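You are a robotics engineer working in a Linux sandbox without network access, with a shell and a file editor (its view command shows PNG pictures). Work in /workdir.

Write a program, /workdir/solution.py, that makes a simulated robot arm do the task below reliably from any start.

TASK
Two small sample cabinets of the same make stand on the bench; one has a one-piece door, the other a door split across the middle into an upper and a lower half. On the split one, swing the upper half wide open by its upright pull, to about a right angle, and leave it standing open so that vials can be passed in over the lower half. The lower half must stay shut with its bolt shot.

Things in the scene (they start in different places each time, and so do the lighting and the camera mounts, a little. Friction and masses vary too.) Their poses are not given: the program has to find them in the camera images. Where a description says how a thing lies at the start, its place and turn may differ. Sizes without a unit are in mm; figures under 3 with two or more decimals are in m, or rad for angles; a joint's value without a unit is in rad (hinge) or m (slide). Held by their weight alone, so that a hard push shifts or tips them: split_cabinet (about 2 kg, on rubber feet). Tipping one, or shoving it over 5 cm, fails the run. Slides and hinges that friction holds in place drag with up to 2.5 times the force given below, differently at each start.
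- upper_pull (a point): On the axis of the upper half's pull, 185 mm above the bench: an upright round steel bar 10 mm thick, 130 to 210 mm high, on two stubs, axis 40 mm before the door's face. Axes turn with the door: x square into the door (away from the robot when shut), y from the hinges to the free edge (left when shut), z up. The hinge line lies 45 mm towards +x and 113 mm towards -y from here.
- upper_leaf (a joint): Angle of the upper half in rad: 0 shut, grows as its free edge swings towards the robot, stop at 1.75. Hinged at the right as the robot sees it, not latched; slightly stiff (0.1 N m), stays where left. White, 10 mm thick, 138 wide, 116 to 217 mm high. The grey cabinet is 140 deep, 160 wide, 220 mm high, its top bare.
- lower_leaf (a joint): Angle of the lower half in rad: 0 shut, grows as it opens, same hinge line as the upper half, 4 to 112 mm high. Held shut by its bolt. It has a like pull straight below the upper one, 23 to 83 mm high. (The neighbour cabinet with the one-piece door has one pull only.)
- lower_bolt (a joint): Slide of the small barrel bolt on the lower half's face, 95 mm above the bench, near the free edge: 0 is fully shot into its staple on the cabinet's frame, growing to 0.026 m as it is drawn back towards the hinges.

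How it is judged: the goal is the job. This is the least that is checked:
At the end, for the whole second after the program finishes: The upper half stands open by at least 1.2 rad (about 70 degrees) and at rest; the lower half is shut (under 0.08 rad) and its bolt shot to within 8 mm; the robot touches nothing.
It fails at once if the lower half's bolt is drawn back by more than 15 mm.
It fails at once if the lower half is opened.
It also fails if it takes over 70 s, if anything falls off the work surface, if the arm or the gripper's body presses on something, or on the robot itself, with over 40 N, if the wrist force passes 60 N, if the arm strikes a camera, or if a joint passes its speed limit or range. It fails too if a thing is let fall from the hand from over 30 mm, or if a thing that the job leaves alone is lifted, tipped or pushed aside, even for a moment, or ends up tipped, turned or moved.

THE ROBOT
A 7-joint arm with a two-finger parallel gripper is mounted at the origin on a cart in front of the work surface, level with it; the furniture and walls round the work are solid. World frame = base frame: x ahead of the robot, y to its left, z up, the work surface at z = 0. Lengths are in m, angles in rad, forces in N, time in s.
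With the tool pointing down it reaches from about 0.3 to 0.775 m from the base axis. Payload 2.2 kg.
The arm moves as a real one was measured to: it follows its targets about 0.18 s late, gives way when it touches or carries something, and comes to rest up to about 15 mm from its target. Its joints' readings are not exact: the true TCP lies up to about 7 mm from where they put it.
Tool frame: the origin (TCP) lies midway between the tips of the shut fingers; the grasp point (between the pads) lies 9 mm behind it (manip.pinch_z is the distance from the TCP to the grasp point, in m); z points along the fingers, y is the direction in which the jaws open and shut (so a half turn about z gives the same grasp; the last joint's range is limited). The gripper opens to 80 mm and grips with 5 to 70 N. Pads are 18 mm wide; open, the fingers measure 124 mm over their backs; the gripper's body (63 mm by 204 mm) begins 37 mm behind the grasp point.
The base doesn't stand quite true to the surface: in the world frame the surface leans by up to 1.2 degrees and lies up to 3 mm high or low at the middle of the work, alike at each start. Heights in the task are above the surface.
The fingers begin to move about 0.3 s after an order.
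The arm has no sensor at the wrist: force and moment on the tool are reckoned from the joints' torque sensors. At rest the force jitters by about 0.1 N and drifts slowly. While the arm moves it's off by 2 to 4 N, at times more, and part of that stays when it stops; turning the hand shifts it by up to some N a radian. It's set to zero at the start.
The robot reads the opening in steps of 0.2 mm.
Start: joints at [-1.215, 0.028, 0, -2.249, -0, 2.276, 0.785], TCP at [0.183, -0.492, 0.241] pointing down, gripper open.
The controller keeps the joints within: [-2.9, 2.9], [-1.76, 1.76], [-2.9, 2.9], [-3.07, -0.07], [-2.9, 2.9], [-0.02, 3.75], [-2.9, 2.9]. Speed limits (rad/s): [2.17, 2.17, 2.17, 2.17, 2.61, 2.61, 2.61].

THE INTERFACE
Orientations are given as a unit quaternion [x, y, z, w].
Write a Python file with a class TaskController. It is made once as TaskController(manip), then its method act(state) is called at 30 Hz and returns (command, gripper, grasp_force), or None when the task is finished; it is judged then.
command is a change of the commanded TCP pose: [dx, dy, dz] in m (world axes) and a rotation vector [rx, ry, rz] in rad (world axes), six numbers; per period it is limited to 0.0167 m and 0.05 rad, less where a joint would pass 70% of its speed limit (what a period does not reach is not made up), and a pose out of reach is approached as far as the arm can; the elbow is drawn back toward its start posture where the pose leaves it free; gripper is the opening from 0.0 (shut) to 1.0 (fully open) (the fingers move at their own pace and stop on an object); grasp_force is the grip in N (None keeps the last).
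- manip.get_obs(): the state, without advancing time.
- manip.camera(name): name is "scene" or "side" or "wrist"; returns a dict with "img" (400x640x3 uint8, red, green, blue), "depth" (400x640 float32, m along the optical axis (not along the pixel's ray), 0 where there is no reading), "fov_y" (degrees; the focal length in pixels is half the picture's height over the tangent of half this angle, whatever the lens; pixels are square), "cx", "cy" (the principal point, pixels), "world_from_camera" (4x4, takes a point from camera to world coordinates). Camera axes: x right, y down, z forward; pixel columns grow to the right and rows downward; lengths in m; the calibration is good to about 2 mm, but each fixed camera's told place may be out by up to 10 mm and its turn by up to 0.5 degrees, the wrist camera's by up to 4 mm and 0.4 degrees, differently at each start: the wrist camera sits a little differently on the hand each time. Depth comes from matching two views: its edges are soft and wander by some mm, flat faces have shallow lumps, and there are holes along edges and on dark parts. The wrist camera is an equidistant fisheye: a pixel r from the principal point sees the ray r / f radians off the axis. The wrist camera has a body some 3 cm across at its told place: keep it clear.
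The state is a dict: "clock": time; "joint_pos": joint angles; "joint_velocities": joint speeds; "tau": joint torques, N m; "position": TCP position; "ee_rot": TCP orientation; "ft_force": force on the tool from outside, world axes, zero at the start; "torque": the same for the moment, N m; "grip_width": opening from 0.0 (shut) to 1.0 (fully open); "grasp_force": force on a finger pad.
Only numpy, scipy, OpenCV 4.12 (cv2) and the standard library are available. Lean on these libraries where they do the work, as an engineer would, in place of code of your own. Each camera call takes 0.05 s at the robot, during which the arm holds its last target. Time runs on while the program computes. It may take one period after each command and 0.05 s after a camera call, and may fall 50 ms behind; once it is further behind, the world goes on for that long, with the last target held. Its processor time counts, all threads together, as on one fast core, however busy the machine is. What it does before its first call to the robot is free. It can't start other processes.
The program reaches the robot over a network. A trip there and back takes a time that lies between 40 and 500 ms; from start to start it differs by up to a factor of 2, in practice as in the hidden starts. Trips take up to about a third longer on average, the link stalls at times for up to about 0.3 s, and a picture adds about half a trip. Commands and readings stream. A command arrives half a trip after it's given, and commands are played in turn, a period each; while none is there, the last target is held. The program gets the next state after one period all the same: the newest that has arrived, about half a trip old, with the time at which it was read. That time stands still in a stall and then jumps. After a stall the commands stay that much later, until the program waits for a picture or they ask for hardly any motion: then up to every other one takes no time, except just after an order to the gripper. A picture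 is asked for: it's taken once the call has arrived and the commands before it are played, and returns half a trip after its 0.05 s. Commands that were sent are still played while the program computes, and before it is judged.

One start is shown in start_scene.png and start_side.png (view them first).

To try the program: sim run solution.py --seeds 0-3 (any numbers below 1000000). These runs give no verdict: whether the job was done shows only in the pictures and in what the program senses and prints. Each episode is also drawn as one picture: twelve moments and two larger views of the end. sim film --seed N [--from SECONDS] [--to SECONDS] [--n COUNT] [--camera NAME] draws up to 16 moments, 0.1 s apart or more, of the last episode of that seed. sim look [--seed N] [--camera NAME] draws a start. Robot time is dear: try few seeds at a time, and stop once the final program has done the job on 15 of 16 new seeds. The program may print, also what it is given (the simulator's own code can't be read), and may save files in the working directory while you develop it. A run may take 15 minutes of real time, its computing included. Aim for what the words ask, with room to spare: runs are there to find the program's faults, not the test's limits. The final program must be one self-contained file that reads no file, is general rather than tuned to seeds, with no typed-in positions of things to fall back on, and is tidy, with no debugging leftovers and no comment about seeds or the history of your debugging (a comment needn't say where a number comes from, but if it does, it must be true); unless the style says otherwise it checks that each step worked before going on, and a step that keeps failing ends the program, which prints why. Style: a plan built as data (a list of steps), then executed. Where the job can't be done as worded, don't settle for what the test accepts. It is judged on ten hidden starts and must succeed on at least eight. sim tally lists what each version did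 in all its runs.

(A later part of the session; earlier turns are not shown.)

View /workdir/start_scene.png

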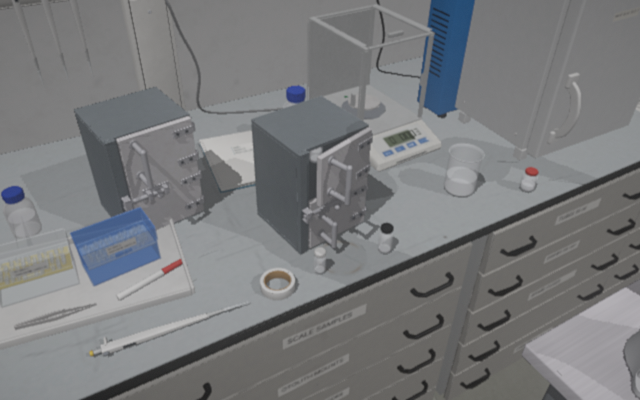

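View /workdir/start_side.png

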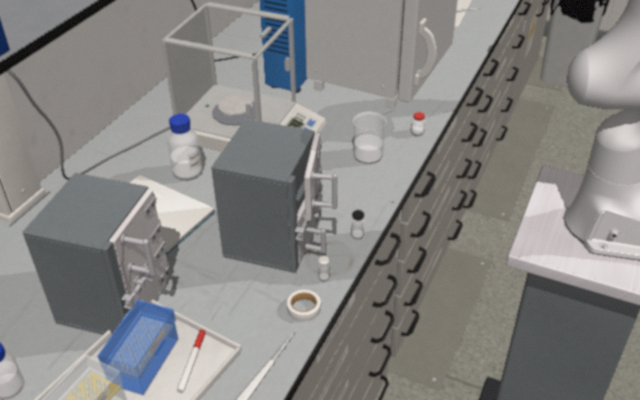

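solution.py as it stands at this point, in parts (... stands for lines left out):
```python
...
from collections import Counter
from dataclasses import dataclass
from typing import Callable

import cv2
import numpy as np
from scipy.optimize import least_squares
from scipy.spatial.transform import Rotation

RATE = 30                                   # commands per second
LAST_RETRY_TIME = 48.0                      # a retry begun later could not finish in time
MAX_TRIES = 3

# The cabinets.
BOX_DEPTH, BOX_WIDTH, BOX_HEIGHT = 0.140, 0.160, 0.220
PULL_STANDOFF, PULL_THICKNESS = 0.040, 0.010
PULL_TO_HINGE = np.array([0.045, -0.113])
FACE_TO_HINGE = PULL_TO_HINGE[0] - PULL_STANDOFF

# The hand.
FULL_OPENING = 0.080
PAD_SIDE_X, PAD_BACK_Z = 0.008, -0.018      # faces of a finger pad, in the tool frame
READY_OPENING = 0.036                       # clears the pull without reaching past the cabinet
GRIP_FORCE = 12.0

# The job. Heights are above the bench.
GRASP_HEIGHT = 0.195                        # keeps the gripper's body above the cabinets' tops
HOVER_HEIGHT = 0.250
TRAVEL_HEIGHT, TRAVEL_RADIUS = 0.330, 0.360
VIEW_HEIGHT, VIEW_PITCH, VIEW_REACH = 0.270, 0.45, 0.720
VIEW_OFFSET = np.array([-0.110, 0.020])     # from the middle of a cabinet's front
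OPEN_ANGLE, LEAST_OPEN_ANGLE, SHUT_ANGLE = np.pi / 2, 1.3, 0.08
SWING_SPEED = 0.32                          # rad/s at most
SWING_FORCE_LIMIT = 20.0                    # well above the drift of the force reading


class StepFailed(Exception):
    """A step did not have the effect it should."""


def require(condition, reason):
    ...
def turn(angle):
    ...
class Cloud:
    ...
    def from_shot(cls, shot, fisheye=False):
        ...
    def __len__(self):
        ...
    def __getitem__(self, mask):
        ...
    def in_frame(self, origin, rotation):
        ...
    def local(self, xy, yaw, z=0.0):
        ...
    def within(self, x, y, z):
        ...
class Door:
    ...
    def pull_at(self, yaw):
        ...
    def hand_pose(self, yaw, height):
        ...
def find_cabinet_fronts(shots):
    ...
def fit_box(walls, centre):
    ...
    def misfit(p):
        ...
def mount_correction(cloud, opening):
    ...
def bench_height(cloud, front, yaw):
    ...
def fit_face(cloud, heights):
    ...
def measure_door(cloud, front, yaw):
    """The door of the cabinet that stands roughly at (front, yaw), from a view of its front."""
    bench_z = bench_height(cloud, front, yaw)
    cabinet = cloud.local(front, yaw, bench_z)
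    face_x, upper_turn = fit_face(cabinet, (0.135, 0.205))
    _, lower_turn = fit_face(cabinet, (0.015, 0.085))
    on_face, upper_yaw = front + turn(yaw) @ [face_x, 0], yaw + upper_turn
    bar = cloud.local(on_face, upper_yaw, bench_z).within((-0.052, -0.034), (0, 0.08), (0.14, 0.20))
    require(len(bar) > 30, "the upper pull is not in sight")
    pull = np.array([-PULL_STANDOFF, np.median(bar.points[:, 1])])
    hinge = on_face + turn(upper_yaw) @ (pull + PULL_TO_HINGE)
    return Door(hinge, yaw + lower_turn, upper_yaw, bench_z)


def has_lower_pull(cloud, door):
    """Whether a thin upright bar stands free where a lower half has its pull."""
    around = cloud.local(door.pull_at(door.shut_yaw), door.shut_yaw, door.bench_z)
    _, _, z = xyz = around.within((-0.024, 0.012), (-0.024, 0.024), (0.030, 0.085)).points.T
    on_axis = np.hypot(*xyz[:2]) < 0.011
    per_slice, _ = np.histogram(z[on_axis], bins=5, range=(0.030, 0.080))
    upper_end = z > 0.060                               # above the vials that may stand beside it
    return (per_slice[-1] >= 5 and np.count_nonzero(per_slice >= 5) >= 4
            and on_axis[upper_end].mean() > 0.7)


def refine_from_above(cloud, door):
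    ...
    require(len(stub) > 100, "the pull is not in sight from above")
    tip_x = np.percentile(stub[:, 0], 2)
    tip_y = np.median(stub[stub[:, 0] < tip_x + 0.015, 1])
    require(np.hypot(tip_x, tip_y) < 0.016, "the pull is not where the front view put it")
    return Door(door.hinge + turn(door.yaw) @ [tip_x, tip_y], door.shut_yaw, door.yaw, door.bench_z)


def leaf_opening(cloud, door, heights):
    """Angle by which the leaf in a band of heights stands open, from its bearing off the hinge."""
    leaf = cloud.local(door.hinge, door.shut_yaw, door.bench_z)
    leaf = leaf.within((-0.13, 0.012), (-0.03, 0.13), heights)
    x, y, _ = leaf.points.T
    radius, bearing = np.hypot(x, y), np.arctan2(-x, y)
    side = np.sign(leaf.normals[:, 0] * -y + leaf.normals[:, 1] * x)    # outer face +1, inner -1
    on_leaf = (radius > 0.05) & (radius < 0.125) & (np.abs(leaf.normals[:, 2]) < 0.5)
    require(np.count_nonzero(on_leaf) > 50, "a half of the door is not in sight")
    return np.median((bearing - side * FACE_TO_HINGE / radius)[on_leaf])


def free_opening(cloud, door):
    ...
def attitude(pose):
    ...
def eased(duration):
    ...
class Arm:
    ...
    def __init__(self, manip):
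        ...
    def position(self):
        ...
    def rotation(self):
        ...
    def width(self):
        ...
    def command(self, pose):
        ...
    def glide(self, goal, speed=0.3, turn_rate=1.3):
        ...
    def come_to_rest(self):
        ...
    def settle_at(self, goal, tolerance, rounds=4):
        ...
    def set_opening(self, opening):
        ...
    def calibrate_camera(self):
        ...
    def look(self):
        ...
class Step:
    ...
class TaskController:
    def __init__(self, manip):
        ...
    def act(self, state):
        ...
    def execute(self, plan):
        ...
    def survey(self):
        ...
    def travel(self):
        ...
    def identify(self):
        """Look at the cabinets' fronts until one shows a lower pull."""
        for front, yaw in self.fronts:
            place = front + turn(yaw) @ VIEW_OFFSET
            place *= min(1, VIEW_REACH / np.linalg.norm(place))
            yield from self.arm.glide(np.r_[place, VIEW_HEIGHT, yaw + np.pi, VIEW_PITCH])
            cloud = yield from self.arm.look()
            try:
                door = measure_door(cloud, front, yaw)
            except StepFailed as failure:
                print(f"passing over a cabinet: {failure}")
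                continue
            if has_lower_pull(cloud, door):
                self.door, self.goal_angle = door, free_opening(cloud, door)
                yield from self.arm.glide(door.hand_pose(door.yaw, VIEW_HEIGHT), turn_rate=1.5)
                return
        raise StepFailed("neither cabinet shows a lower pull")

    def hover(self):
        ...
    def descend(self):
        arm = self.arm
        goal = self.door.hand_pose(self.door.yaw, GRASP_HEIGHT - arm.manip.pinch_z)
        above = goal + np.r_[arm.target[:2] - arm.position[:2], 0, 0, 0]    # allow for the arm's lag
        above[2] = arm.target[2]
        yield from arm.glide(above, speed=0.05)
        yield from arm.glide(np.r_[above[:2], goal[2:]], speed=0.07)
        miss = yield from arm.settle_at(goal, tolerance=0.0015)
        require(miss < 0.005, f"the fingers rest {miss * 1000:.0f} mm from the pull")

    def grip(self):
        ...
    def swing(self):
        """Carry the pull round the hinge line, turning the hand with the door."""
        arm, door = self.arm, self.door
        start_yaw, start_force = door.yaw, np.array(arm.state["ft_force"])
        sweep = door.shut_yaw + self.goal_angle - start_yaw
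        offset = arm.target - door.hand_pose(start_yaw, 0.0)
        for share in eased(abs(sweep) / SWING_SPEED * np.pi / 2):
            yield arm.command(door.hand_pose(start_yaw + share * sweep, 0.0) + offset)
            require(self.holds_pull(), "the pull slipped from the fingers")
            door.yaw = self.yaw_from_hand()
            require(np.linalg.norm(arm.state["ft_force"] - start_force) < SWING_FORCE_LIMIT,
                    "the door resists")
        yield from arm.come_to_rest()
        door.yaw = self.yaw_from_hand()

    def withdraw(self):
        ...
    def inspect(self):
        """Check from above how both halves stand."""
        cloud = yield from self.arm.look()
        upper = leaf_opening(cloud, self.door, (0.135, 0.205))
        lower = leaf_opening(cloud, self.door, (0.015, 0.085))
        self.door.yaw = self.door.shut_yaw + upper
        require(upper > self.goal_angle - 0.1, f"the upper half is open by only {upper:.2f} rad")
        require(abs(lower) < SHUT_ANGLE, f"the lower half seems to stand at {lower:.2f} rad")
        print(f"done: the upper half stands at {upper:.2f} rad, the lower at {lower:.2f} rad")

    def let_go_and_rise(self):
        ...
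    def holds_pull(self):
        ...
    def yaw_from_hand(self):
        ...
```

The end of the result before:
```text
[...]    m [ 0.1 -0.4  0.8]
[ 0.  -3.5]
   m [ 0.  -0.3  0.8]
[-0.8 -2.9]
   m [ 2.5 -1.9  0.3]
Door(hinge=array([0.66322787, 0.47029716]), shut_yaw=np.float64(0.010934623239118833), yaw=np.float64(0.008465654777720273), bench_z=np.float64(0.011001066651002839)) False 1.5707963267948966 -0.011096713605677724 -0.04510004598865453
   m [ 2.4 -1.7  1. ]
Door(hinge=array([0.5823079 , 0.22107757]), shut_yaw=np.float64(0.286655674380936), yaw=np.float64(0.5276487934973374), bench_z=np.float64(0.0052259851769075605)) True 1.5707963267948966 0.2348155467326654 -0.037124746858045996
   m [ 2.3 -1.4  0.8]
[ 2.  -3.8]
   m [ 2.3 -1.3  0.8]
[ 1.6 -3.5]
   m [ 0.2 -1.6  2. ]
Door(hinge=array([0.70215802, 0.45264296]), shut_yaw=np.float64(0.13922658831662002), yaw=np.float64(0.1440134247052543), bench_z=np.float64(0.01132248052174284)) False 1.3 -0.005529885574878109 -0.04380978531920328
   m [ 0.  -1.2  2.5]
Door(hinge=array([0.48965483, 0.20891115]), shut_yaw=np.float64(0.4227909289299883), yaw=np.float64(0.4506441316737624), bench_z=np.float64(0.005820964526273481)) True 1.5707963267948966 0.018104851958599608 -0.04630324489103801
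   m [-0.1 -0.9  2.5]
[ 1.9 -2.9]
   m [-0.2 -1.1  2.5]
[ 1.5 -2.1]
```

```bash
cd /workdir; python - <<'E'
s=open('solution.py').read()
s=s.replace('''def leaf_opening(cloud, door, heights):
    """Angle by which the leaf in a band of heights stands open, from its bearing off the hinge."""
    leaf = cloud.local(door.hinge, door.shut_yaw, door.bench_z)
    leaf = leaf.within((-0.13, 0.012), (-0.03, 0.13), heights)
''','''def lower_opening(cloud, door):
    """Angle by which the lower half has turned since the door was measured."""
    middle = door.hinge + turn(door.shut_yaw) @ [0, BOX_WIDTH / 2]
    return fit_face(cloud.local(middle, door.shut_yaw, door.bench_z), LOWER_BAND)[1]


def upper_opening(cloud, door):
    """Angle by which the upper half stands open, from its bearing off the hinge line."""
    leaf = cloud.local(door.hinge, door.shut_yaw, door.bench_z)
    leaf = leaf.within((-0.13, -0.008), (-0.03, 0.13), UPPER_BAND)
''').replace('"a half of the door is not in sight"','"the upper half is not in sight"')
s=s.replace('''        upper = leaf_opening(cloud, self.door, (0.135, 0.205))
        lower = leaf_opening(cloud, self.door, (0.015, 0.085))
''','''        upper, lower = upper_opening(cloud, self.door), lower_opening(cloud, self.door)
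''').replace('(0.135, 0.205))','UPPER_BAND)').replace('(0.015, 0.085))','LOWER_BAND)')
s=s.replace('''PULL_STANDOFF
''','''PULL_STANDOFF
UPPER_BAND, LOWER_BAND = (0.135, 0.205), (0.015, 0.085)     # heights of plain face on each half
''',1)
open('solution.py','w').write(s)
E
cat > hook.py <<'E'

import pickle,time
_T=TaskController
class TaskController(_T):
    def __init__(s,m):
        s.log=[];s.shots=[];s.cur='';cam=m.camera
        class M:
            pinch_z=m.pinch_z;get_obs=staticmethod(m.get_obs)
            @staticmethod
            def camera(n):
                r=cam(n);s.shots.append((s.cur,n,r,s.arm.state));return r
        super().__init__(M)
    def execute(s,plan):
        def wrap(st):
            f=st.run
            def g():
                s.cur=st.name
                yield from f()
                a=s.arm;d=s.door
                print(f"{a.state['clock']:.1f} {st.name} w={a.width*1e3:.1f} off={((a.target[:3]-a.position)*1e3).round(1)} F={a.state['ft_force'].round(1)}",'' if d is None else f"h={d.hinge.round(4)} shut={d.shut_yaw:.3f} a={d.yaw-d.shut_yaw:.3f} goal={s.goal_angle:.2f} miss={((a.position[:2]-d.pull_at(d.yaw))@turn(d.yaw)*1e3).round(1)} z={a.position[2]-d.bench_z:.4f}")
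            st.run=g
        for st in plan: wrap(st)
        yield from super().execute(plan)
    def act(s,st):
        r=super().act(st);s.log.append((s.cur,st,s.arm.target.copy()))
        if r is None:
            n=f'/workdir/data/r{time.time_ns()}.pk';print(n)
            pickle.dump((s.log,s.shots,s.fronts,None if s.door is None else vars(s.door),s.arm.mount_shift),open(n,'wb'))
        return r
E
cat solution.py hook.py > dev.py; sim run dev.py --seeds 0-2
```

```text
seed 0: ran (35.68 s, 1.23 s of it while the program computed)
  peaks (forces smoothed over 0.04 s; joint_speed as a share of its limit): {'wrist_N': 6.77, 'joint_speed': 0.52}
  printed:
    0.0 survey w=80.0 off=[0. 0. 0.] F=[0. 0. 0.] 
    7.9 travel w=80.0 off=[-7.5 -3.3 -0.6] F=[ 8.  -8.9 -1.6] 
    13.8 identify w=80.0 off=[ 5.5  7.3 -1.5] F=[-11.2  -9.5   0.5] h=[0.5824 0.221 ] shut=0.291 a=0.237 goal=1.57 miss=[-8.5 -3.5] z=0.2715
    15.5 hover w=35.9 off=[-3.9  2.  -1.8] F=[-10.9  -8.5  -0.3] h=[0.5841 0.2173] shut=0.291 a=0.237 goal=1.57 miss=[2.8 0.3] z=0.2518
    20.0 descend w=35.9 off=[-3.9  1.5 -3.9] F=[-9.4 -6.9  1.8] h=[0.5841 0.2173] shut=0.291 a=0.237 goal=1.57 miss=[-0.1 -0.1] z=0.1869
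    21.3 grip w=9.5 off=[-3.7  1.1 -3.8] F=[-10.2  -6.8   2. ] h=[0.5841 0.2173] shut=0.291 a=0.237 goal=1.57 miss=[-0.1  0.4] z=0.1869
    29.1 swing w=9.5 off=[ 1.9 -2.9 -2.2] F=[ -2.5 -12.8  -1.8] h=[0.5841 0.2173] shut=0.291 a=1.514 goal=1.57 miss=[-0.8  1.9] z=0.1853
    32.6 withdraw w=35.9 off=[-2.1 -0.2  5.3] F=[ -5.  -15.4  -1.2] h=[0.5841 0.2173] shut=0.291 a=1.514 goal=1.57 miss=[-4.4 -1.3] z=0.2447
    done: the upper half stands at 1.55 rad, the lower at -0.01 rad
    33.4 inspect w=35.9 off=[-2.1 -0.2  5.3] F=[ -5.  -15.2  -0.9] h=[0.5841 0.2173] shut=0.291 a=1.549 goal=1.57 miss=[-0.4  0.4] z=0.2447
    /workdir/data/r1799215863438620551.pk
seed 1: ran (40.19 s, 1.07 s of it while the program computed)
  peaks (forces smoothed over 0.04 s; joint_speed as a share of its limit): {'wrist_N': 6.79, 'joint_speed': 0.47}
  printed:
    0.0 survey w=80.0 off=[0. 0. 0.] F=[0. 0. 0.] 
    8.4 travel w=80.0 off=[-7.8 -2.3 -0.8] F=[-6.7  2.7  1.8] 
    17.1 identify w=80.0 off=[ 4.9  9.3 -1.9] F=[-0.1 11.5  0.7] h=[0.5407 0.3335] shut=0.307 a=0.006 goal=1.57 miss=[-7.6 -7.3] z=0.2719
    18.7 hover w=35.9 off=[-3.9  1.3 -1.6] F=[1.8 6.5 1.4] h=[0.5437 0.3311] shut=0.307 a=0.006 goal=1.57 miss=[1.2 0.7] z=0.2516
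    23.4 descend w=35.9 off=[-3.6  0.9 -3.8] F=[ 2.2 10.   1.7] h=[0.5437 0.3311] shut=0.307 a=0.006 goal=1.57 miss=[-0.3  0.4] z=0.1869
    24.8 grip w=9.5 off=[-3.5  0.8 -3.8] F=[1.6 9.8 1.9] h=[0.5437 0.3311] shut=0.307 a=0.006 goal=1.57 miss=[-0.4  0.5] z=0.1868
    33.4 swing w=9.5 off=[ 2.3 -4.2 -1.6] F=[-11.    8.6   2.7] h=[0.5437 0.3311] shut=0.307 a=1.505 goal=1.57 miss=[-0.7  1.7] z=0.1846
    37.0 withdraw w=35.9 off=[-0.3 -3.8  5.2] F=[-4.9  8.5 -1.2] h=[0.5437 0.3311] shut=0.307 a=1.505 goal=1.57 miss=[-1.6 -0.8] z=0.2448
    done: the upper half stands at 1.54 rad, the lower at -0.01 rad
    37.9 inspect w=35.9 off=[-0.3 -3.8  5.2] F=[-4.7  8.6 -1.2] h=[0.5437 0.3311] shut=0.307 a=1.538 goal=1.57 miss=[2.1 0.7] z=0.2448
    /workdir/data/r1799215874911439414.pk
seed 2: ran (36.55 s, 1.12 s of it while the program computed)
  peaks (forces smoothed over 0.04 s; joint_speed as a share of its limit): {'wrist_N': 8.08, 'joint_speed': 0.5}
  printed:
    0.0 survey w=80.0 off=[0. 0. 0.] F=[0. 0. 0.] 
    8.0 travel w=80.0 off=[-7.8 -2.7 -0.8] F=[-3.3 -2.6 -1.2] 
    13.9 identify w=80.0 off=[ 3.   3.5 -3.3] F=[-0.5  1.1 -2. ] h=[0.5186 0.1447] shut=-0.066 a=0.163 goal=1.57 miss=[-3.3 -3.2] z=0.2733
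    15.6 hover w=35.9 off=[-3.1  1.4 -2.1] F=[-1.2  3.   1.2] h=[0.5199 0.1398] shut=-0.066 a=0.163 goal=1.57 miss=[2.1 3.3] z=0.2521
    20.2 descend w=35.9 off=[-3.   0.4 -3.8] F=[-0.4  2.4 -1.6] h=[0.5199 0.1398] shut=-0.066 a=0.163 goal=1.57 miss=[-0.  -0.1] z=0.1869
    21.5 grip w=9.5 off=[-2.9  0.1 -3.6] F=[-1.5  2.1  0.2] h=[0.5199 0.1398] shut=-0.066 a=0.163 goal=1.57 miss=[-0.1  0.3] z=0.1868
    29.4 swing w=9.5 off=[ 0.2 -5.6 -1.8] F=[-8.6  0.1  5.6] h=[0.5199 0.1398] shut=-0.066 a=1.517 goal=1.57 miss=[-0.5  1.3] z=0.1850
    33.2 withdraw w=35.9 off=[-1.8 -3.4  6. ] F=[-3.2  1.8  0. ] h=[0.5199 0.1398] shut=-0.066 a=1.517 goal=1.57 miss=[-2.5 -0.9] z=0.2440
    done: the upper half stands at 1.56 rad, the lower at -0.01 rad
    34.1 inspect w=35.9 off=[-1.8 -3.3  6. ] F=[-3.1  1.4  0.2] h=[0.5199 0.1398] shut=-0.066 a=1.560 goal=1.57 miss=[2.3 1. ] z=0.2440
    /workdir/data/r1799215872331835828.pk
seed 0 drawn, picture: /workdir/pics/film_14_0.png
seed 1 drawn, picture: /workdir/pics/film_14_1.png
seed 2 drawn, picture: /workdir/pics/film_14_2.png
3 run
```

View /workdir/pics/film_14_1.png

```bash
cd /workdir; cat > t7.py <<'E'
from solution import *
import pickle,glob,sys
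np.set_printoptions(suppress=True,linewidth=200)
A=[]
for f in sorted(glob.glob('data/r*.pk'))[-int(sys.argv[1]):]:
    log,sh,F,d,ms=pickle.load(open(f,'rb'));d=Door(**d);print(f)
    L=[l for l in log if l[0]=='swing'];F0=L[0][1]['ft_force']
    for _,st,tg in L[::16]:
        v=st['position'][:2]-d.hinge;r=np.linalg.norm(v);R=Rotation.from_quat(st['ee_rot']).as_matrix()
        yaw=np.angle(complex(*-v)/complex(*PULL_TO_HINGE));df=st['ft_force']-F0
        print(f"{st['clock']:.1f} a={yaw-d.shut_yaw:.2f} dr={(r-.1216)*1e3:.1f} dyaw={np.arctan2(R[1,0],R[0,0])-yaw:.3f} z={st['position'][2]-d.bench_z:.4f} w={st['grip_width']*80:.1f} Fr={df[:2]@v/r:.1f} Ft={df[:2]@[-v[1],v[0]]/r:.1f} Fz={df[2]:.1f}")
    A.append(np.hstack([[s for s in sh if s[0]==n][-1][2]['img'][...,::-1] for n in('grip','swing','inspect')]))
cv2.imwrite('m.png',np.vstack(A))
E
python t7.py 3
```

View /workdir/m.png

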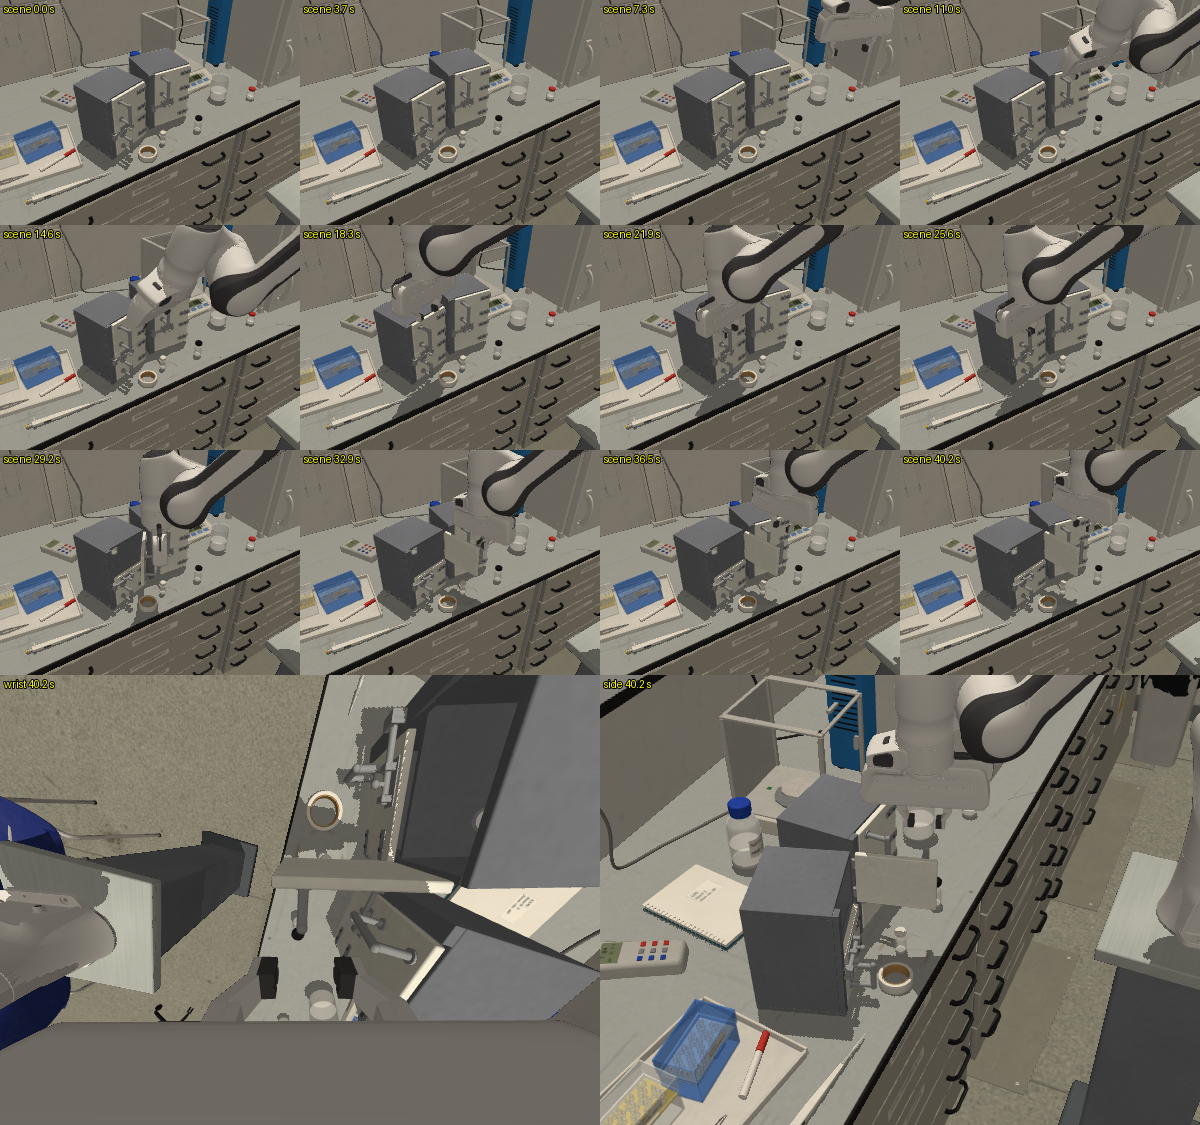

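```text
data/r1799215863438620551.pk
21.3 a=0.24 dr=0.4 dyaw=0.016 z=0.1869 w=9.5 Fr=0.0 Ft=0.0 Fz=0.0
21.9 a=0.24 dr=0.4 dyaw=0.016 z=0.1869 w=9.5 Fr=0.0 Ft=-0.1 Fz=-0.1
22.4 a=0.24 dr=0.4 dyaw=0.016 z=0.1868 w=9.5 Fr=0.1 Ft=-0.5 Fz=1.2
22.9 a=0.24 dr=0.4 dyaw=0.039 z=0.1867 w=9.5 Fr=0.0 Ft=-0.7 Fz=1.3
23.4 a=0.32 dr=0.6 dyaw=0.048 z=0.1866 w=9.5 Fr=0.6 Ft=0.2 Fz=0.8
24.0 a=0.44 dr=0.7 dyaw=0.051 z=0.1864 w=9.5 Fr=-0.5 Ft=2.0 Fz=-0.6
24.5 a=0.59 dr=0.9 dyaw=0.050 z=0.1862 w=9.5 Fr=2.1 Ft=1.2 Fz=0.7
25.1 a=0.75 dr=1.1 dyaw=0.048 z=0.1860 w=9.5 Fr=1.6 Ft=3.8 Fz=0.2
25.6 a=0.94 dr=1.3 dyaw=0.042 z=0.1857 w=9.5 Fr=1.7 Ft=5.0 Fz=2.0
26.1 a=1.09 dr=1.5 dyaw=0.035 z=0.1856 w=9.5 Fr=3.1 Ft=6.7 Fz=1.8
26.7 a=1.26 dr=1.7 dyaw=0.026 z=0.1854 w=9.5 Fr=5.3 Ft=6.9 Fz=0.5
27.2 a=1.39 dr=1.8 dyaw=0.025 z=0.1855 w=9.5 Fr=-0.2 Ft=6.1 Fz=-4.2
27.7 a=1.46 dr=2.0 dyaw=0.033 z=0.1853 w=9.5 Fr=0.3 Ft=8.5 Fz=-4.8
data/r1799215872331835828.pk
21.5 a=0.16 dr=0.3 dyaw=0.011 z=0.1868 w=9.5 Fr=0.0 Ft=0.0 Fz=0.0
22.0 a=0.16 dr=0.3 dyaw=0.011 z=0.1868 w=9.5 Fr=-0.3 Ft=0.1 Fz=-0.0
22.5 a=0.16 dr=0.4 dyaw=0.012 z=0.1868 w=9.5 Fr=-1.0 Ft=0.1 Fz=0.3
23.1 a=0.17 dr=0.5 dyaw=0.035 z=0.1867 w=9.5 Fr=-1.5 Ft=-0.7 Fz=4.5
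23.6 a=0.26 dr=0.6 dyaw=0.041 z=0.1866 w=9.5 Fr=-0.1 Ft=-1.6 Fz=2.4
24.1 a=0.37 dr=0.7 dyaw=0.044 z=0.1865 w=9.5 Fr=-1.3 Ft=-2.9 Fz=4.2
24.7 a=0.52 dr=0.9 dyaw=0.047 z=0.1863 w=9.5 Fr=0.3 Ft=-0.1 Fz=3.3
25.2 a=0.68 dr=1.1 dyaw=0.048 z=0.1860 w=9.5 Fr=1.5 Ft=-0.7 Fz=2.1
25.8 a=0.83 dr=1.3 dyaw=0.052 z=0.1858 w=9.5 Fr=2.3 Ft=-0.7 Fz=4.2
26.3 a=0.99 dr=1.4 dyaw=0.052 z=0.1856 w=9.5 Fr=4.6 Ft=0.5 Fz=2.6
26.8 a=1.15 dr=1.4 dyaw=0.050 z=0.1854 w=9.5 Fr=5.5 Ft=-0.2 Fz=6.0
27.4 a=1.28 dr=1.4 dyaw=0.049 z=0.1852 w=9.5 Fr=7.6 Ft=-1.5 Fz=2.8
27.9 a=1.38 dr=1.5 dyaw=0.046 z=0.1851 w=9.5 Fr=6.6 Ft=-0.1 Fz=4.8
28.4 a=1.46 dr=1.5 dyaw=0.042 z=0.1850 w=9.5 Fr=6.4 Ft=-0.6 Fz=4.7
data/r1799215874911439414.pk
24.8 a=0.01 dr=0.6 dyaw=0.014 z=0.1868 w=9.5 Fr=0.0 Ft=0.0 Fz=0.0
25.3 a=0.01 dr=0.6 dyaw=0.014 z=0.1868 w=9.5 Fr=-0.1 Ft=-0.2 Fz=0.1
25.8 a=0.01 dr=0.7 dyaw=0.013 z=0.1868 w=9.5 Fr=-0.7 Ft=-0.5 Fz=0.5
26.3 a=0.01 dr=0.8 dyaw=0.027 z=0.1867 w=9.5 Fr=-2.7 Ft=-1.5 Fz=1.1
26.8 a=0.07 dr=0.9 dyaw=0.036 z=0.1866 w=9.5 Fr=-2.8 Ft=0.2 Fz=2.0
27.4 a=0.18 dr=1.2 dyaw=0.040 z=0.1864 w=9.5 Fr=0.1 Ft=-1.8 Fz=0.0
28.0 a=0.31 dr=1.4 dyaw=0.044 z=0.1862 w=9.5 Fr=1.5 Ft=-1.9 Fz=1.3
28.5 a=0.46 dr=1.5 dyaw=0.048 z=0.1859 w=9.5 Fr=2.0 Ft=-0.3 Fz=2.0
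29.0 a=0.63 dr=1.6 dyaw=0.053 z=0.1856 w=9.5 Fr=3.7 Ft=-2.7 Fz=1.6
29.5 a=0.77 dr=1.7 dyaw=0.055 z=0.1854 w=9.5 Fr=4.9 Ft=-3.6 Fz=2.0
30.1 a=0.96 dr=1.7 dyaw=0.059 z=0.1851 w=9.5 Fr=8.8 Ft=-2.0 Fz=3.0
30.6 a=1.10 dr=1.8 dyaw=0.059 z=0.1850 w=9.5 Fr=8.3 Ft=-3.5 Fz=-0.1
31.1 a=1.25 dr=1.8 dyaw=0.053 z=0.1848 w=9.5 Fr=10.7 Ft=-6.1 Fz=1.8
31.7 a=1.37 dr=1.8 dyaw=0.048 z=0.1847 w=9.5 Fr=11.0 Ft=-6.5 Fz=-0.0
32.2 a=1.45 dr=1.8 dyaw=0.044 z=0.1846 w=9.5 Fr=11.7 Ft=-6.2 Fz=0.8
```

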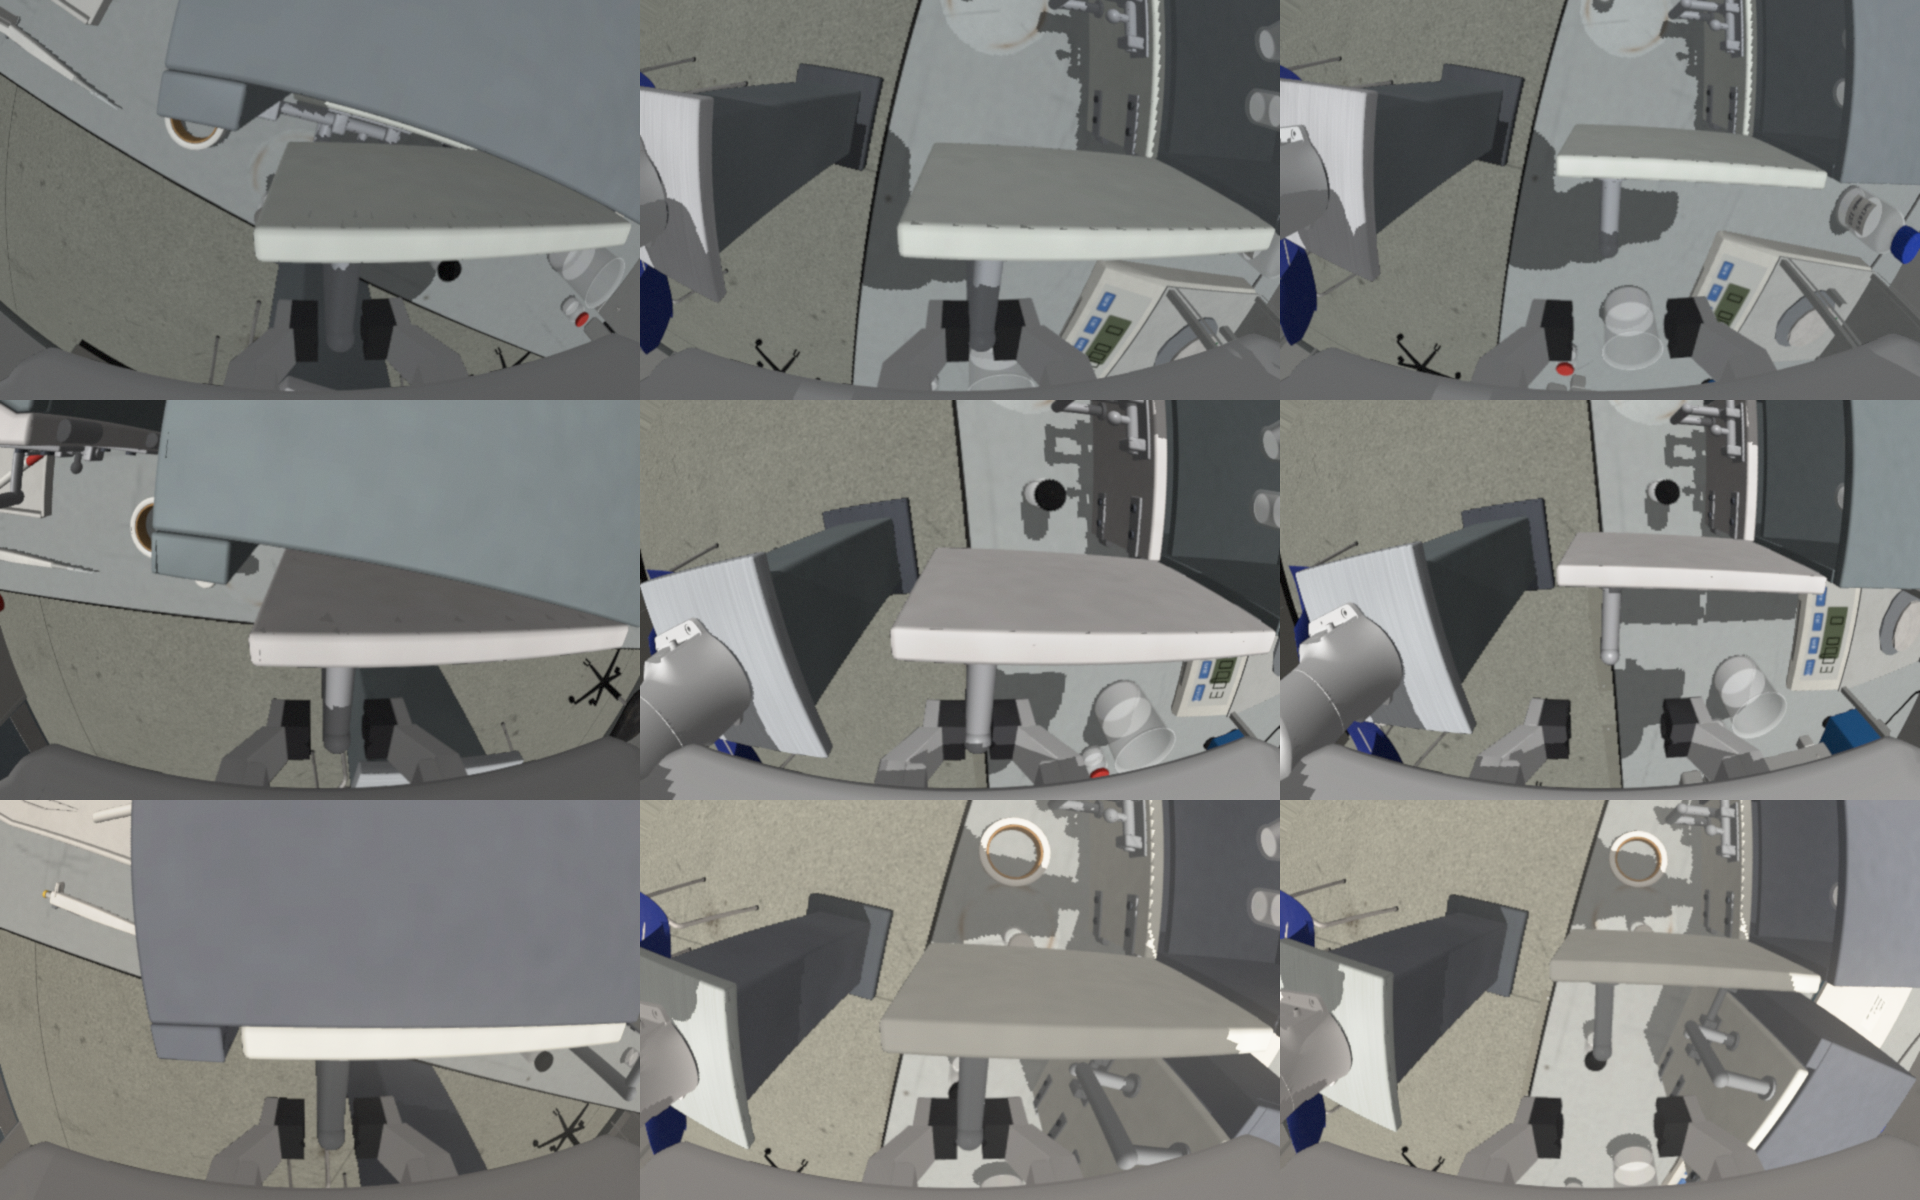

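```bash
cd /workdir; python - <<'E'
s=open('solution.py').read()
def rep(a,b):
    global s
    assert s.count(a)==1,a
    s=s.replace(a,b)
rep('''        offset = arm.target - door.hand_pose(start_yaw, 0.0)
        for share in eased(abs(sweep) / SWING_SPEED * np.pi / 2):
            yield arm.command(door.hand_pose(start_yaw + share * sweep, 0.0) + offset)
''','''        offset = arm.target - door.hand_pose(start_yaw, 0.0)
        preload = arm.target[2] - arm.position[2]       # left over from the descent
        start_radius, give = np.linalg.norm(arm.position[:2] - door.hinge), 0.0
        for share in eased(abs(sweep) / SWING_SPEED * np.pi / 2):
            # The door sets the true radius: follow it, so as not to push on the cabinet.
            stray = np.linalg.norm(arm.position[:2] - door.hinge) - start_radius
            give += 0.1 * (np.clip(stray, -MAX_GIVE, MAX_GIVE) - give)
            pose = door.hand_pose(start_yaw + share * sweep, -preload * min(8 * share, 1))
            pose[:2] += (pose[:2] - door.hinge) * give / start_radius
            yield arm.command(pose + offset)
''')
rep('SWING_FORCE_LIMIT = 20.0                    # well','MAX_GIVE = 0.003                            # of the arc\'s radius\nSWING_FORCE_LIMIT = 25.0                    # well')
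rep('LAST_RETRY_TIME = 48.0                      # a retry begun later could not','LAST_RETRY_TIME = 42.0                      # a retry begun later might not')
rep("0, 0, 0]    # allow for the arm's lag","0, 0, 0]    # the arm rests off target")
rep('''    _, _, z = xyz = around.within((-0.024, 0.012), (-0.024, 0.024), (0.030, 0.085)).points.T
    on_axis = np.hypot(*xyz[:2]) < 0.011
''','''    x, y, z = around.within((-0.024, 0.012), (-0.024, 0.024), (0.030, 0.085)).points.T
    on_axis = np.hypot(x, y) < 0.011
''')
rep('VIEW_HEIGHT, VIEW_PITCH, VIEW_REACH = 0.270, 0.45, 0.720','VIEW_HEIGHT, VIEW_PITCH = 0.270, 0.45\nVIEW_REACH = (0.400, 0.720)                 # from the base axis')
rep('place *= min(1, VIEW_REACH / np.linalg.norm(place))','place *= np.clip(np.linalg.norm(place), *VIEW_REACH) / np.linalg.norm(place)')
open('solution.py','w').write(s)
E
cat solution.py hook.py > dev.py; sim run dev.py --seeds 2,3,5,6,7 | grep -v -e survey -e travel -e hover -e withdraw -e inspect
```

```text
seed 2: ran (36.45 s, 0.95 s of it while the program computed)
  peaks (forces smoothed over 0.04 s; joint_speed as a share of its limit): {'wrist_N': 4.84, 'joint_speed': 0.5}
  printed:
    13.9 identify w=80.0 off=[ 3.   3.5 -3.3] F=[-0.5  1.1 -2. ] h=[0.5186 0.1447] shut=-0.066 a=0.163 goal=1.57 miss=[-3.3 -3.2] z=0.2733
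    20.1 descend w=35.9 off=[-3.   0.4 -3.7] F=[-0.1  2.4 -1.1] h=[0.5199 0.1398] shut=-0.066 a=0.163 goal=1.57 miss=[-0.1 -0.1] z=0.1869
    21.4 grip w=9.5 off=[-2.9  0.1 -3.6] F=[-1.1  1.6  0.8] h=[0.5199 0.1398] shut=-0.066 a=0.163 goal=1.57 miss=[-0.1  0.3] z=0.1868
    29.4 swing w=9.5 off=[-1.  -5.4  1.7] F=[-6.3  1.   2.7] h=[0.5199 0.1398] shut=-0.066 a=1.521 goal=1.57 miss=[-0.5  1.4] z=0.1851
    done: the upper half stands at 1.56 rad, the lower at -0.02 rad
    /workdir/data/r1799216052235596697.pk
seed 3: ran (36.66 s, 1.06 s of it while the program computed)
  peaks (forces smoothed over 0.04 s; joint_speed as a share of its limit): {'wrist_N': 4.69, 'joint_speed': 0.45}
  printed:
    15.6 identify w=80.0 off=[ 5.   9.3 -1.7] F=[-4.4 -1.2 -0.8] h=[0.5586 0.3886] shut=0.411 a=0.033 goal=1.57 miss=[-8.6 -6.2] z=0.2717
    21.1 descend w=35.9 off=[-2.3 -0.3 -3.9] F=[-2.4 -0.4 -1.9] h=[0.5597 0.3846] shut=0.411 a=0.033 goal=1.57 miss=[-0.2  0.2] z=0.1870
    22.3 grip w=9.5 off=[-1.9 -0.9 -3.8] F=[-2.4 -1.6 -0.3] h=[0.5597 0.3846] shut=0.411 a=0.033 goal=1.57 miss=[-0.4  0.9] z=0.1869
    30.6 swing w=9.5 off=[ 2.6 -4.3  1.8] F=[-3.  -3.5 -4.7] h=[0.5597 0.3846] shut=0.411 a=1.517 goal=1.57 miss=[-0.1  0.3] z=0.1851
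    done: the upper half stands at 1.55 rad, the lower at 0.01 rad
    /workdir/data/r1799216062167853682.pk
seed 5: ran (38.13 s, 0.58 s of it while the program computed)
  peaks (forces smoothed over 0.04 s; joint_speed as a share of its limit): {'wrist_N': 3.03, 'joint_speed': 0.46}
  printed:
    17.0 identify w=80.0 off=[-2.6 -1.8  1.1] F=[-1.7 -6.9  0.4] h=[0.4875 0.4211] shut=-0.119 a=0.247 goal=1.57 miss=[2.8 1.5] z=0.2689
    22.9 descend w=35.9 off=[-0.8 -0.6 -3.6] F=[-1.3 -3.   1. ] h=[0.4878 0.4173] shut=-0.119 a=0.247 goal=1.57 miss=[-0.5 -0.5] z=0.1869
    24.2 grip w=9.5 off=[-0.8 -1.  -3.5] F=[-2.4 -6.2  1.9] h=[0.4878 0.4173] shut=-0.119 a=0.247 goal=1.57 miss=[-0.5 -0.1] z=0.1867
    31.7 swing w=9.5 off=[ 0.6 -9.3  2. ] F=[-1.3 -5.7  0.8] h=[0.4878 0.4173] shut=-0.119 a=1.502 goal=1.57 miss=[-0.3  0.7] z=0.1847
    done: the upper half stands at 1.72 rad, the lower at 0.00 rad
    /workdir/data/r1799216066961293472.pk
seed 6: ran (35.47 s, 1.06 s of it while the program computed)
  peaks (forces smoothed over 0.04 s; joint_speed as a share of its limit): {'wrist_N': 8.46, 'joint_speed': 0.67}
  printed:
    13.4 identify w=80.0 off=[ 5.9 12.9 -5.4] F=[-8.9 -5.1  0.5] h=[0.4904 0.2075] shut=0.420 a=0.027 goal=1.57 miss=[-10.9  -9.1] z=0.2754
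    19.4 descend w=35.9 off=[ 0.3  3.1 -7.2] F=[-5.3 -1.7  1.7] h=[0.4912 0.2057] shut=0.420 a=0.027 goal=1.57 miss=[-0.  -0.1] z=0.1865
    20.7 grip w=9.5 off=[ 0.5  2.8 -7.1] F=[-7.2 -2.9  3. ] h=[0.4912 0.2057] shut=0.420 a=0.027 goal=1.57 miss=[-0.1  0.3] z=0.1864
    29.1 swing w=9.5 off=[ 5.2 -1.4  1.7] F=[-2.3 -6.7 -7. ] h=[0.4912 0.2057] shut=0.420 a=1.517 goal=1.57 miss=[-0.4  1. ] z=0.1848
    done: the upper half stands at 1.68 rad, the lower at 0.00 rad
    /workdir/data/r1799216060015129962.pk
seed 7: ran (39.14 s, 0.36 s of it while the program computed)
  peaks (forces smoothed over 0.04 s; joint_speed as a share of its limit): {'wrist_N': 3.32, 'joint_speed': 0.6}
  printed:
    16.8 identify w=80.0 off=[ 0.6  2.1 -3. ] F=[-2.5  1.1  0.1] h=[0.5413 0.3578] shut=-0.102 a=0.114 goal=1.57 miss=[-0.6 -2.1] z=0.2730
    23.2 descend w=35.9 off=[-1.1 -1.1 -3.8] F=[-2.3  1.4  1. ] h=[0.5421 0.3534] shut=-0.102 a=0.114 goal=1.57 miss=[-0.1 -0.1] z=0.1870
    24.7 grip w=9.5 off=[-1.  -1.4 -3.6] F=[-3.3  0.9  1.6] h=[0.5421 0.3534] shut=-0.102 a=0.114 goal=1.57 miss=[-0.2  0.2] z=0.1869
    32.6 swing w=9.5 off=[ 0.7 -7.8  2.1] F=[-9.3  0.6  2.2] h=[0.5421 0.3534] shut=-0.102 a=1.515 goal=1.57 miss=[-0.6  1.4] z=0.1848
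    done: the upper half stands at 1.66 rad, the lower at -0.01 rad
    /workdir/data/r1799216138180681675.pk
seed 2 drawn, picture: /workdir/pics/film_19_2.png
seed 3 drawn, picture: /workdir/pics/film_19_3.png
seed 5 drawn, picture: /workdir/pics/film_19_5.png
seed 6 drawn, picture: /workdir/pics/film_19_6.png
seed 7 drawn, picture: /workdir/pics/film_19_7.png
5 run
```

```bash
cd /workdir; sim film --seed 5 --from 31.6 --to 34.6 --n 16 --camera wrist; cat > t8.py <<'E'
from solution import *
import pickle,sys
np.set_printoptions(suppress=True,linewidth=200)
for f in sys.argv[1:]:
    log,sh,F,d,ms=pickle.load(open(f,'rb'));d=Door(**d);print(f)
    L=[l for l in log if l[0]=='withdraw'];p0=L[0][1]['position'];R0=Rotation.from_quat(L[0][1]['ee_rot'])
    for _,st,tg in L[::4]:
        print(f"{st['clock']:.2f} w={st['grip_width']*80:.1f}",(R0.inv().apply(st['position']-p0)*1e3).round(1),(R0.inv()*Rotation.from_quat(st['ee_rot'])).as_rotvec().round(3),R0.inv().apply(st['ft_force']).round(1))
    V=np.array([l[1]['joint_velocities'] for l in log]);i=np.abs(V).argmax(0);print([(log[k][0],round(log[k][1]['clock'],1),V[k,j].round(2)) for j,k in enumerate(i)])
    Q=np.array([l[1]['joint_pos'] for l in log]);print(Q.min(0).round(2),Q.max(0).round(2))
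E
python t8.py data/r1799216066961293472.pk data/r1799216060015129962.pk
```

```text
picture: /workdir/pics/part_0_5.png
data/r1799216066961293472.pk
31.68 w=9.5 [0. 0. 0.] [0. 0. 0.] [-5.8 -0.5 -0.8]
31.81 w=9.5 [ 0. -0.  0.] [-0.  0. -0.] [-5.9 -0.4 -0.6]
31.91 w=9.5 [-0.  0. -0.] [-0.  0. -0.] [-5.9 -0.5 -0.7]
32.03 w=9.5 [-0.1  0.  -0. ] [-0. -0. -0.] [-6.3 -0.4 -0.7]
32.81 w=35.9 [-2.6  4.5 -0.2] [-0.003  0.002  0.001] [-6.8  1.7 -0.3]
32.92 w=35.9 [-2.6  4.5 -0.2] [-0.003  0.002  0.   ] [-7.   2.  -0.2]
33.07 w=35.9 [-2.6  4.5 -0.2] [-0.003  0.002  0.   ] [-6.9  2.  -0.2]
33.21 w=35.9 [-2.6  4.5 -0.2] [-0.003  0.002  0.   ] [-6.9  2.4 -0.1]
33.35 w=35.9 [-2.6  4.5 -0.2] [-0.003  0.002  0.   ] [-6.6  2.3  0. ]
33.45 w=35.9 [-2.6  4.5 -0.2] [-0.003  0.002  0.   ] [-6.8  2.3  0. ]
33.60 w=35.9 [-2.6  4.5 -0.2] [-0.003  0.002  0.   ] [-6.8  2.3  0.1]
33.75 w=35.9 [-2.5  4.6 -0.9] [-0.003  0.003  0.   ] [-7.1  2.8 -0.2]
33.88 w=35.9 [-2.   5.2 -4. ] [-0.007  0.007  0.   ] [-7.   3.7 -0.1]
33.94 w=35.9 [-1.6  5.6 -6.8] [-0.01   0.011  0.   ] [-6.6  3.1 -0.5]
34.14 w=35.9 [ -3.    5.  -18.9] [-0.013  0.014  0.   ] [-6.1  4.2  1.6]
34.26 w=35.9 [ -4.6   4.1 -27.8] [-0.014  0.015  0.   ] [-6.1  3.1  0.5]
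35.02 w=35.9 [ -8.2   2.6 -60.2] [-0.018  0.016  0.   ] [-6.7  2.8  0.4]
[('travel', 5.1, np.float64(0.51)), ('identify', 8.9, np.float64(0.54)), ('identify', 8.9, np.float64(0.42)), ('identify', 12.1, np.float64(0.59)), ('identify', 8.9, np.float64(-0.55)), ('identify', 8.9, np.float64(1.02)), ('identify', 16.3, np.float64(1.19))]
[-1.22 -0.57 -0.13 -2.6  -0.64  1.8  -1.74] [ 1.    0.52  0.39 -1.47  0.06  2.56  1.51]
data/r1799216060015129962.pk
29.13 w=9.5 [0. 0. 0.] [0. 0. 0.] [-5.4 -4.8  6.9]
29.27 w=9.5 [-0. -0.  0.] [ 0. -0. -0.] [-5.4 -4.9  6.8]
29.41 w=9.5 [-0.  0.  0.] [ 0.    -0.001 -0.   ] [-5.1 -5.   6.8]
29.54 w=9.5 [-0.1  0.   0. ] [ 0.    -0.001 -0.001] [-5.  -4.6  6.9]
30.17 w=35.9 [-5.6  0.6 -1.3] [-0.002 -0.004  0.   ] [-4.  -7.9 -1. ]
30.30 w=35.9 [-5.3  0.7 -1.3] [-0.002 -0.004 -0.   ] [-5.3 -8.3 -0.2]
30.43 w=35.9 [-5.1  0.7 -1.3] [-0.002 -0.004 -0.001] [-5.3 -8.3 -0.5]
30.54 w=35.9 [-5.1  0.7 -1.3] [-0.001 -0.004 -0.001] [-5.2 -8.3 -0.3]
30.69 w=35.9 [-5.2  0.7 -1.3] [-0.001 -0.005 -0.001] [-5.2 -8.3 -0.3]
30.79 w=35.9 [-5.3  0.7 -1.3] [-0.001 -0.005 -0.001] [-5.2 -8.  -0.5]
30.97 w=35.9 [-5.4  0.7 -1.4] [-0.001 -0.006 -0.001] [-5.  -8.1 -1. ]
31.09 w=35.9 [-5.4  0.6 -1.4] [-0.001 -0.006 -0.001] [-4.5 -8.5 -0.9]
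31.19 w=35.9 [-5.5  0.8 -1.8] [-0.    -0.007 -0.001] [-4.6 -8.3 -0.9]
31.35 w=35.9 [-5.6  1.7 -4. ] [ 0.003 -0.007 -0.001] [-4.  -8.8 -0.2]
31.49 w=35.9 [-5.6  2.7 -9.8] [ 0.005 -0.007 -0.001] [-4.9 -9.2  1.2]
31.63 w=35.9 [ -5.4   3.5 -19.5] [ 0.005 -0.006 -0.002] [-5.6 -8.3  1.8]
31.75 w=35.9 [ -5.2   3.8 -29. ] [ 0.004 -0.005 -0.002] [-5.7 -9.4  0.3]
32.38 w=35.9 [ -4.2   3.5 -63.2] [ 0.001 -0.003 -0.003] [-5.5 -8.5 -1. ]
32.54 w=35.9 [ -4.2   3.4 -63.3] [ 0.002 -0.004 -0.003] [-5.3 -8.2 -0.9]
[('travel', 5.0, np.float64(0.56)), ('travel', 3.8, np.float64(-0.46)), ('identify', 11.3, np.float64(0.34)), ('identify', 11.9, np.float64(0.4)), ('identify', 12.5, np.float64(0.23)), ('identify', 8.3, np.float64(0.99)), ('identify', 12.1, np.float64(1.32))]
[-1.22 -0.57 -0.15 -2.82 -0.14  2.02 -2.19] [ 0.58  0.03  0.46 -2.25  0.04  2.73  0.95]
```

View /workdir/pics/part_0_5.png

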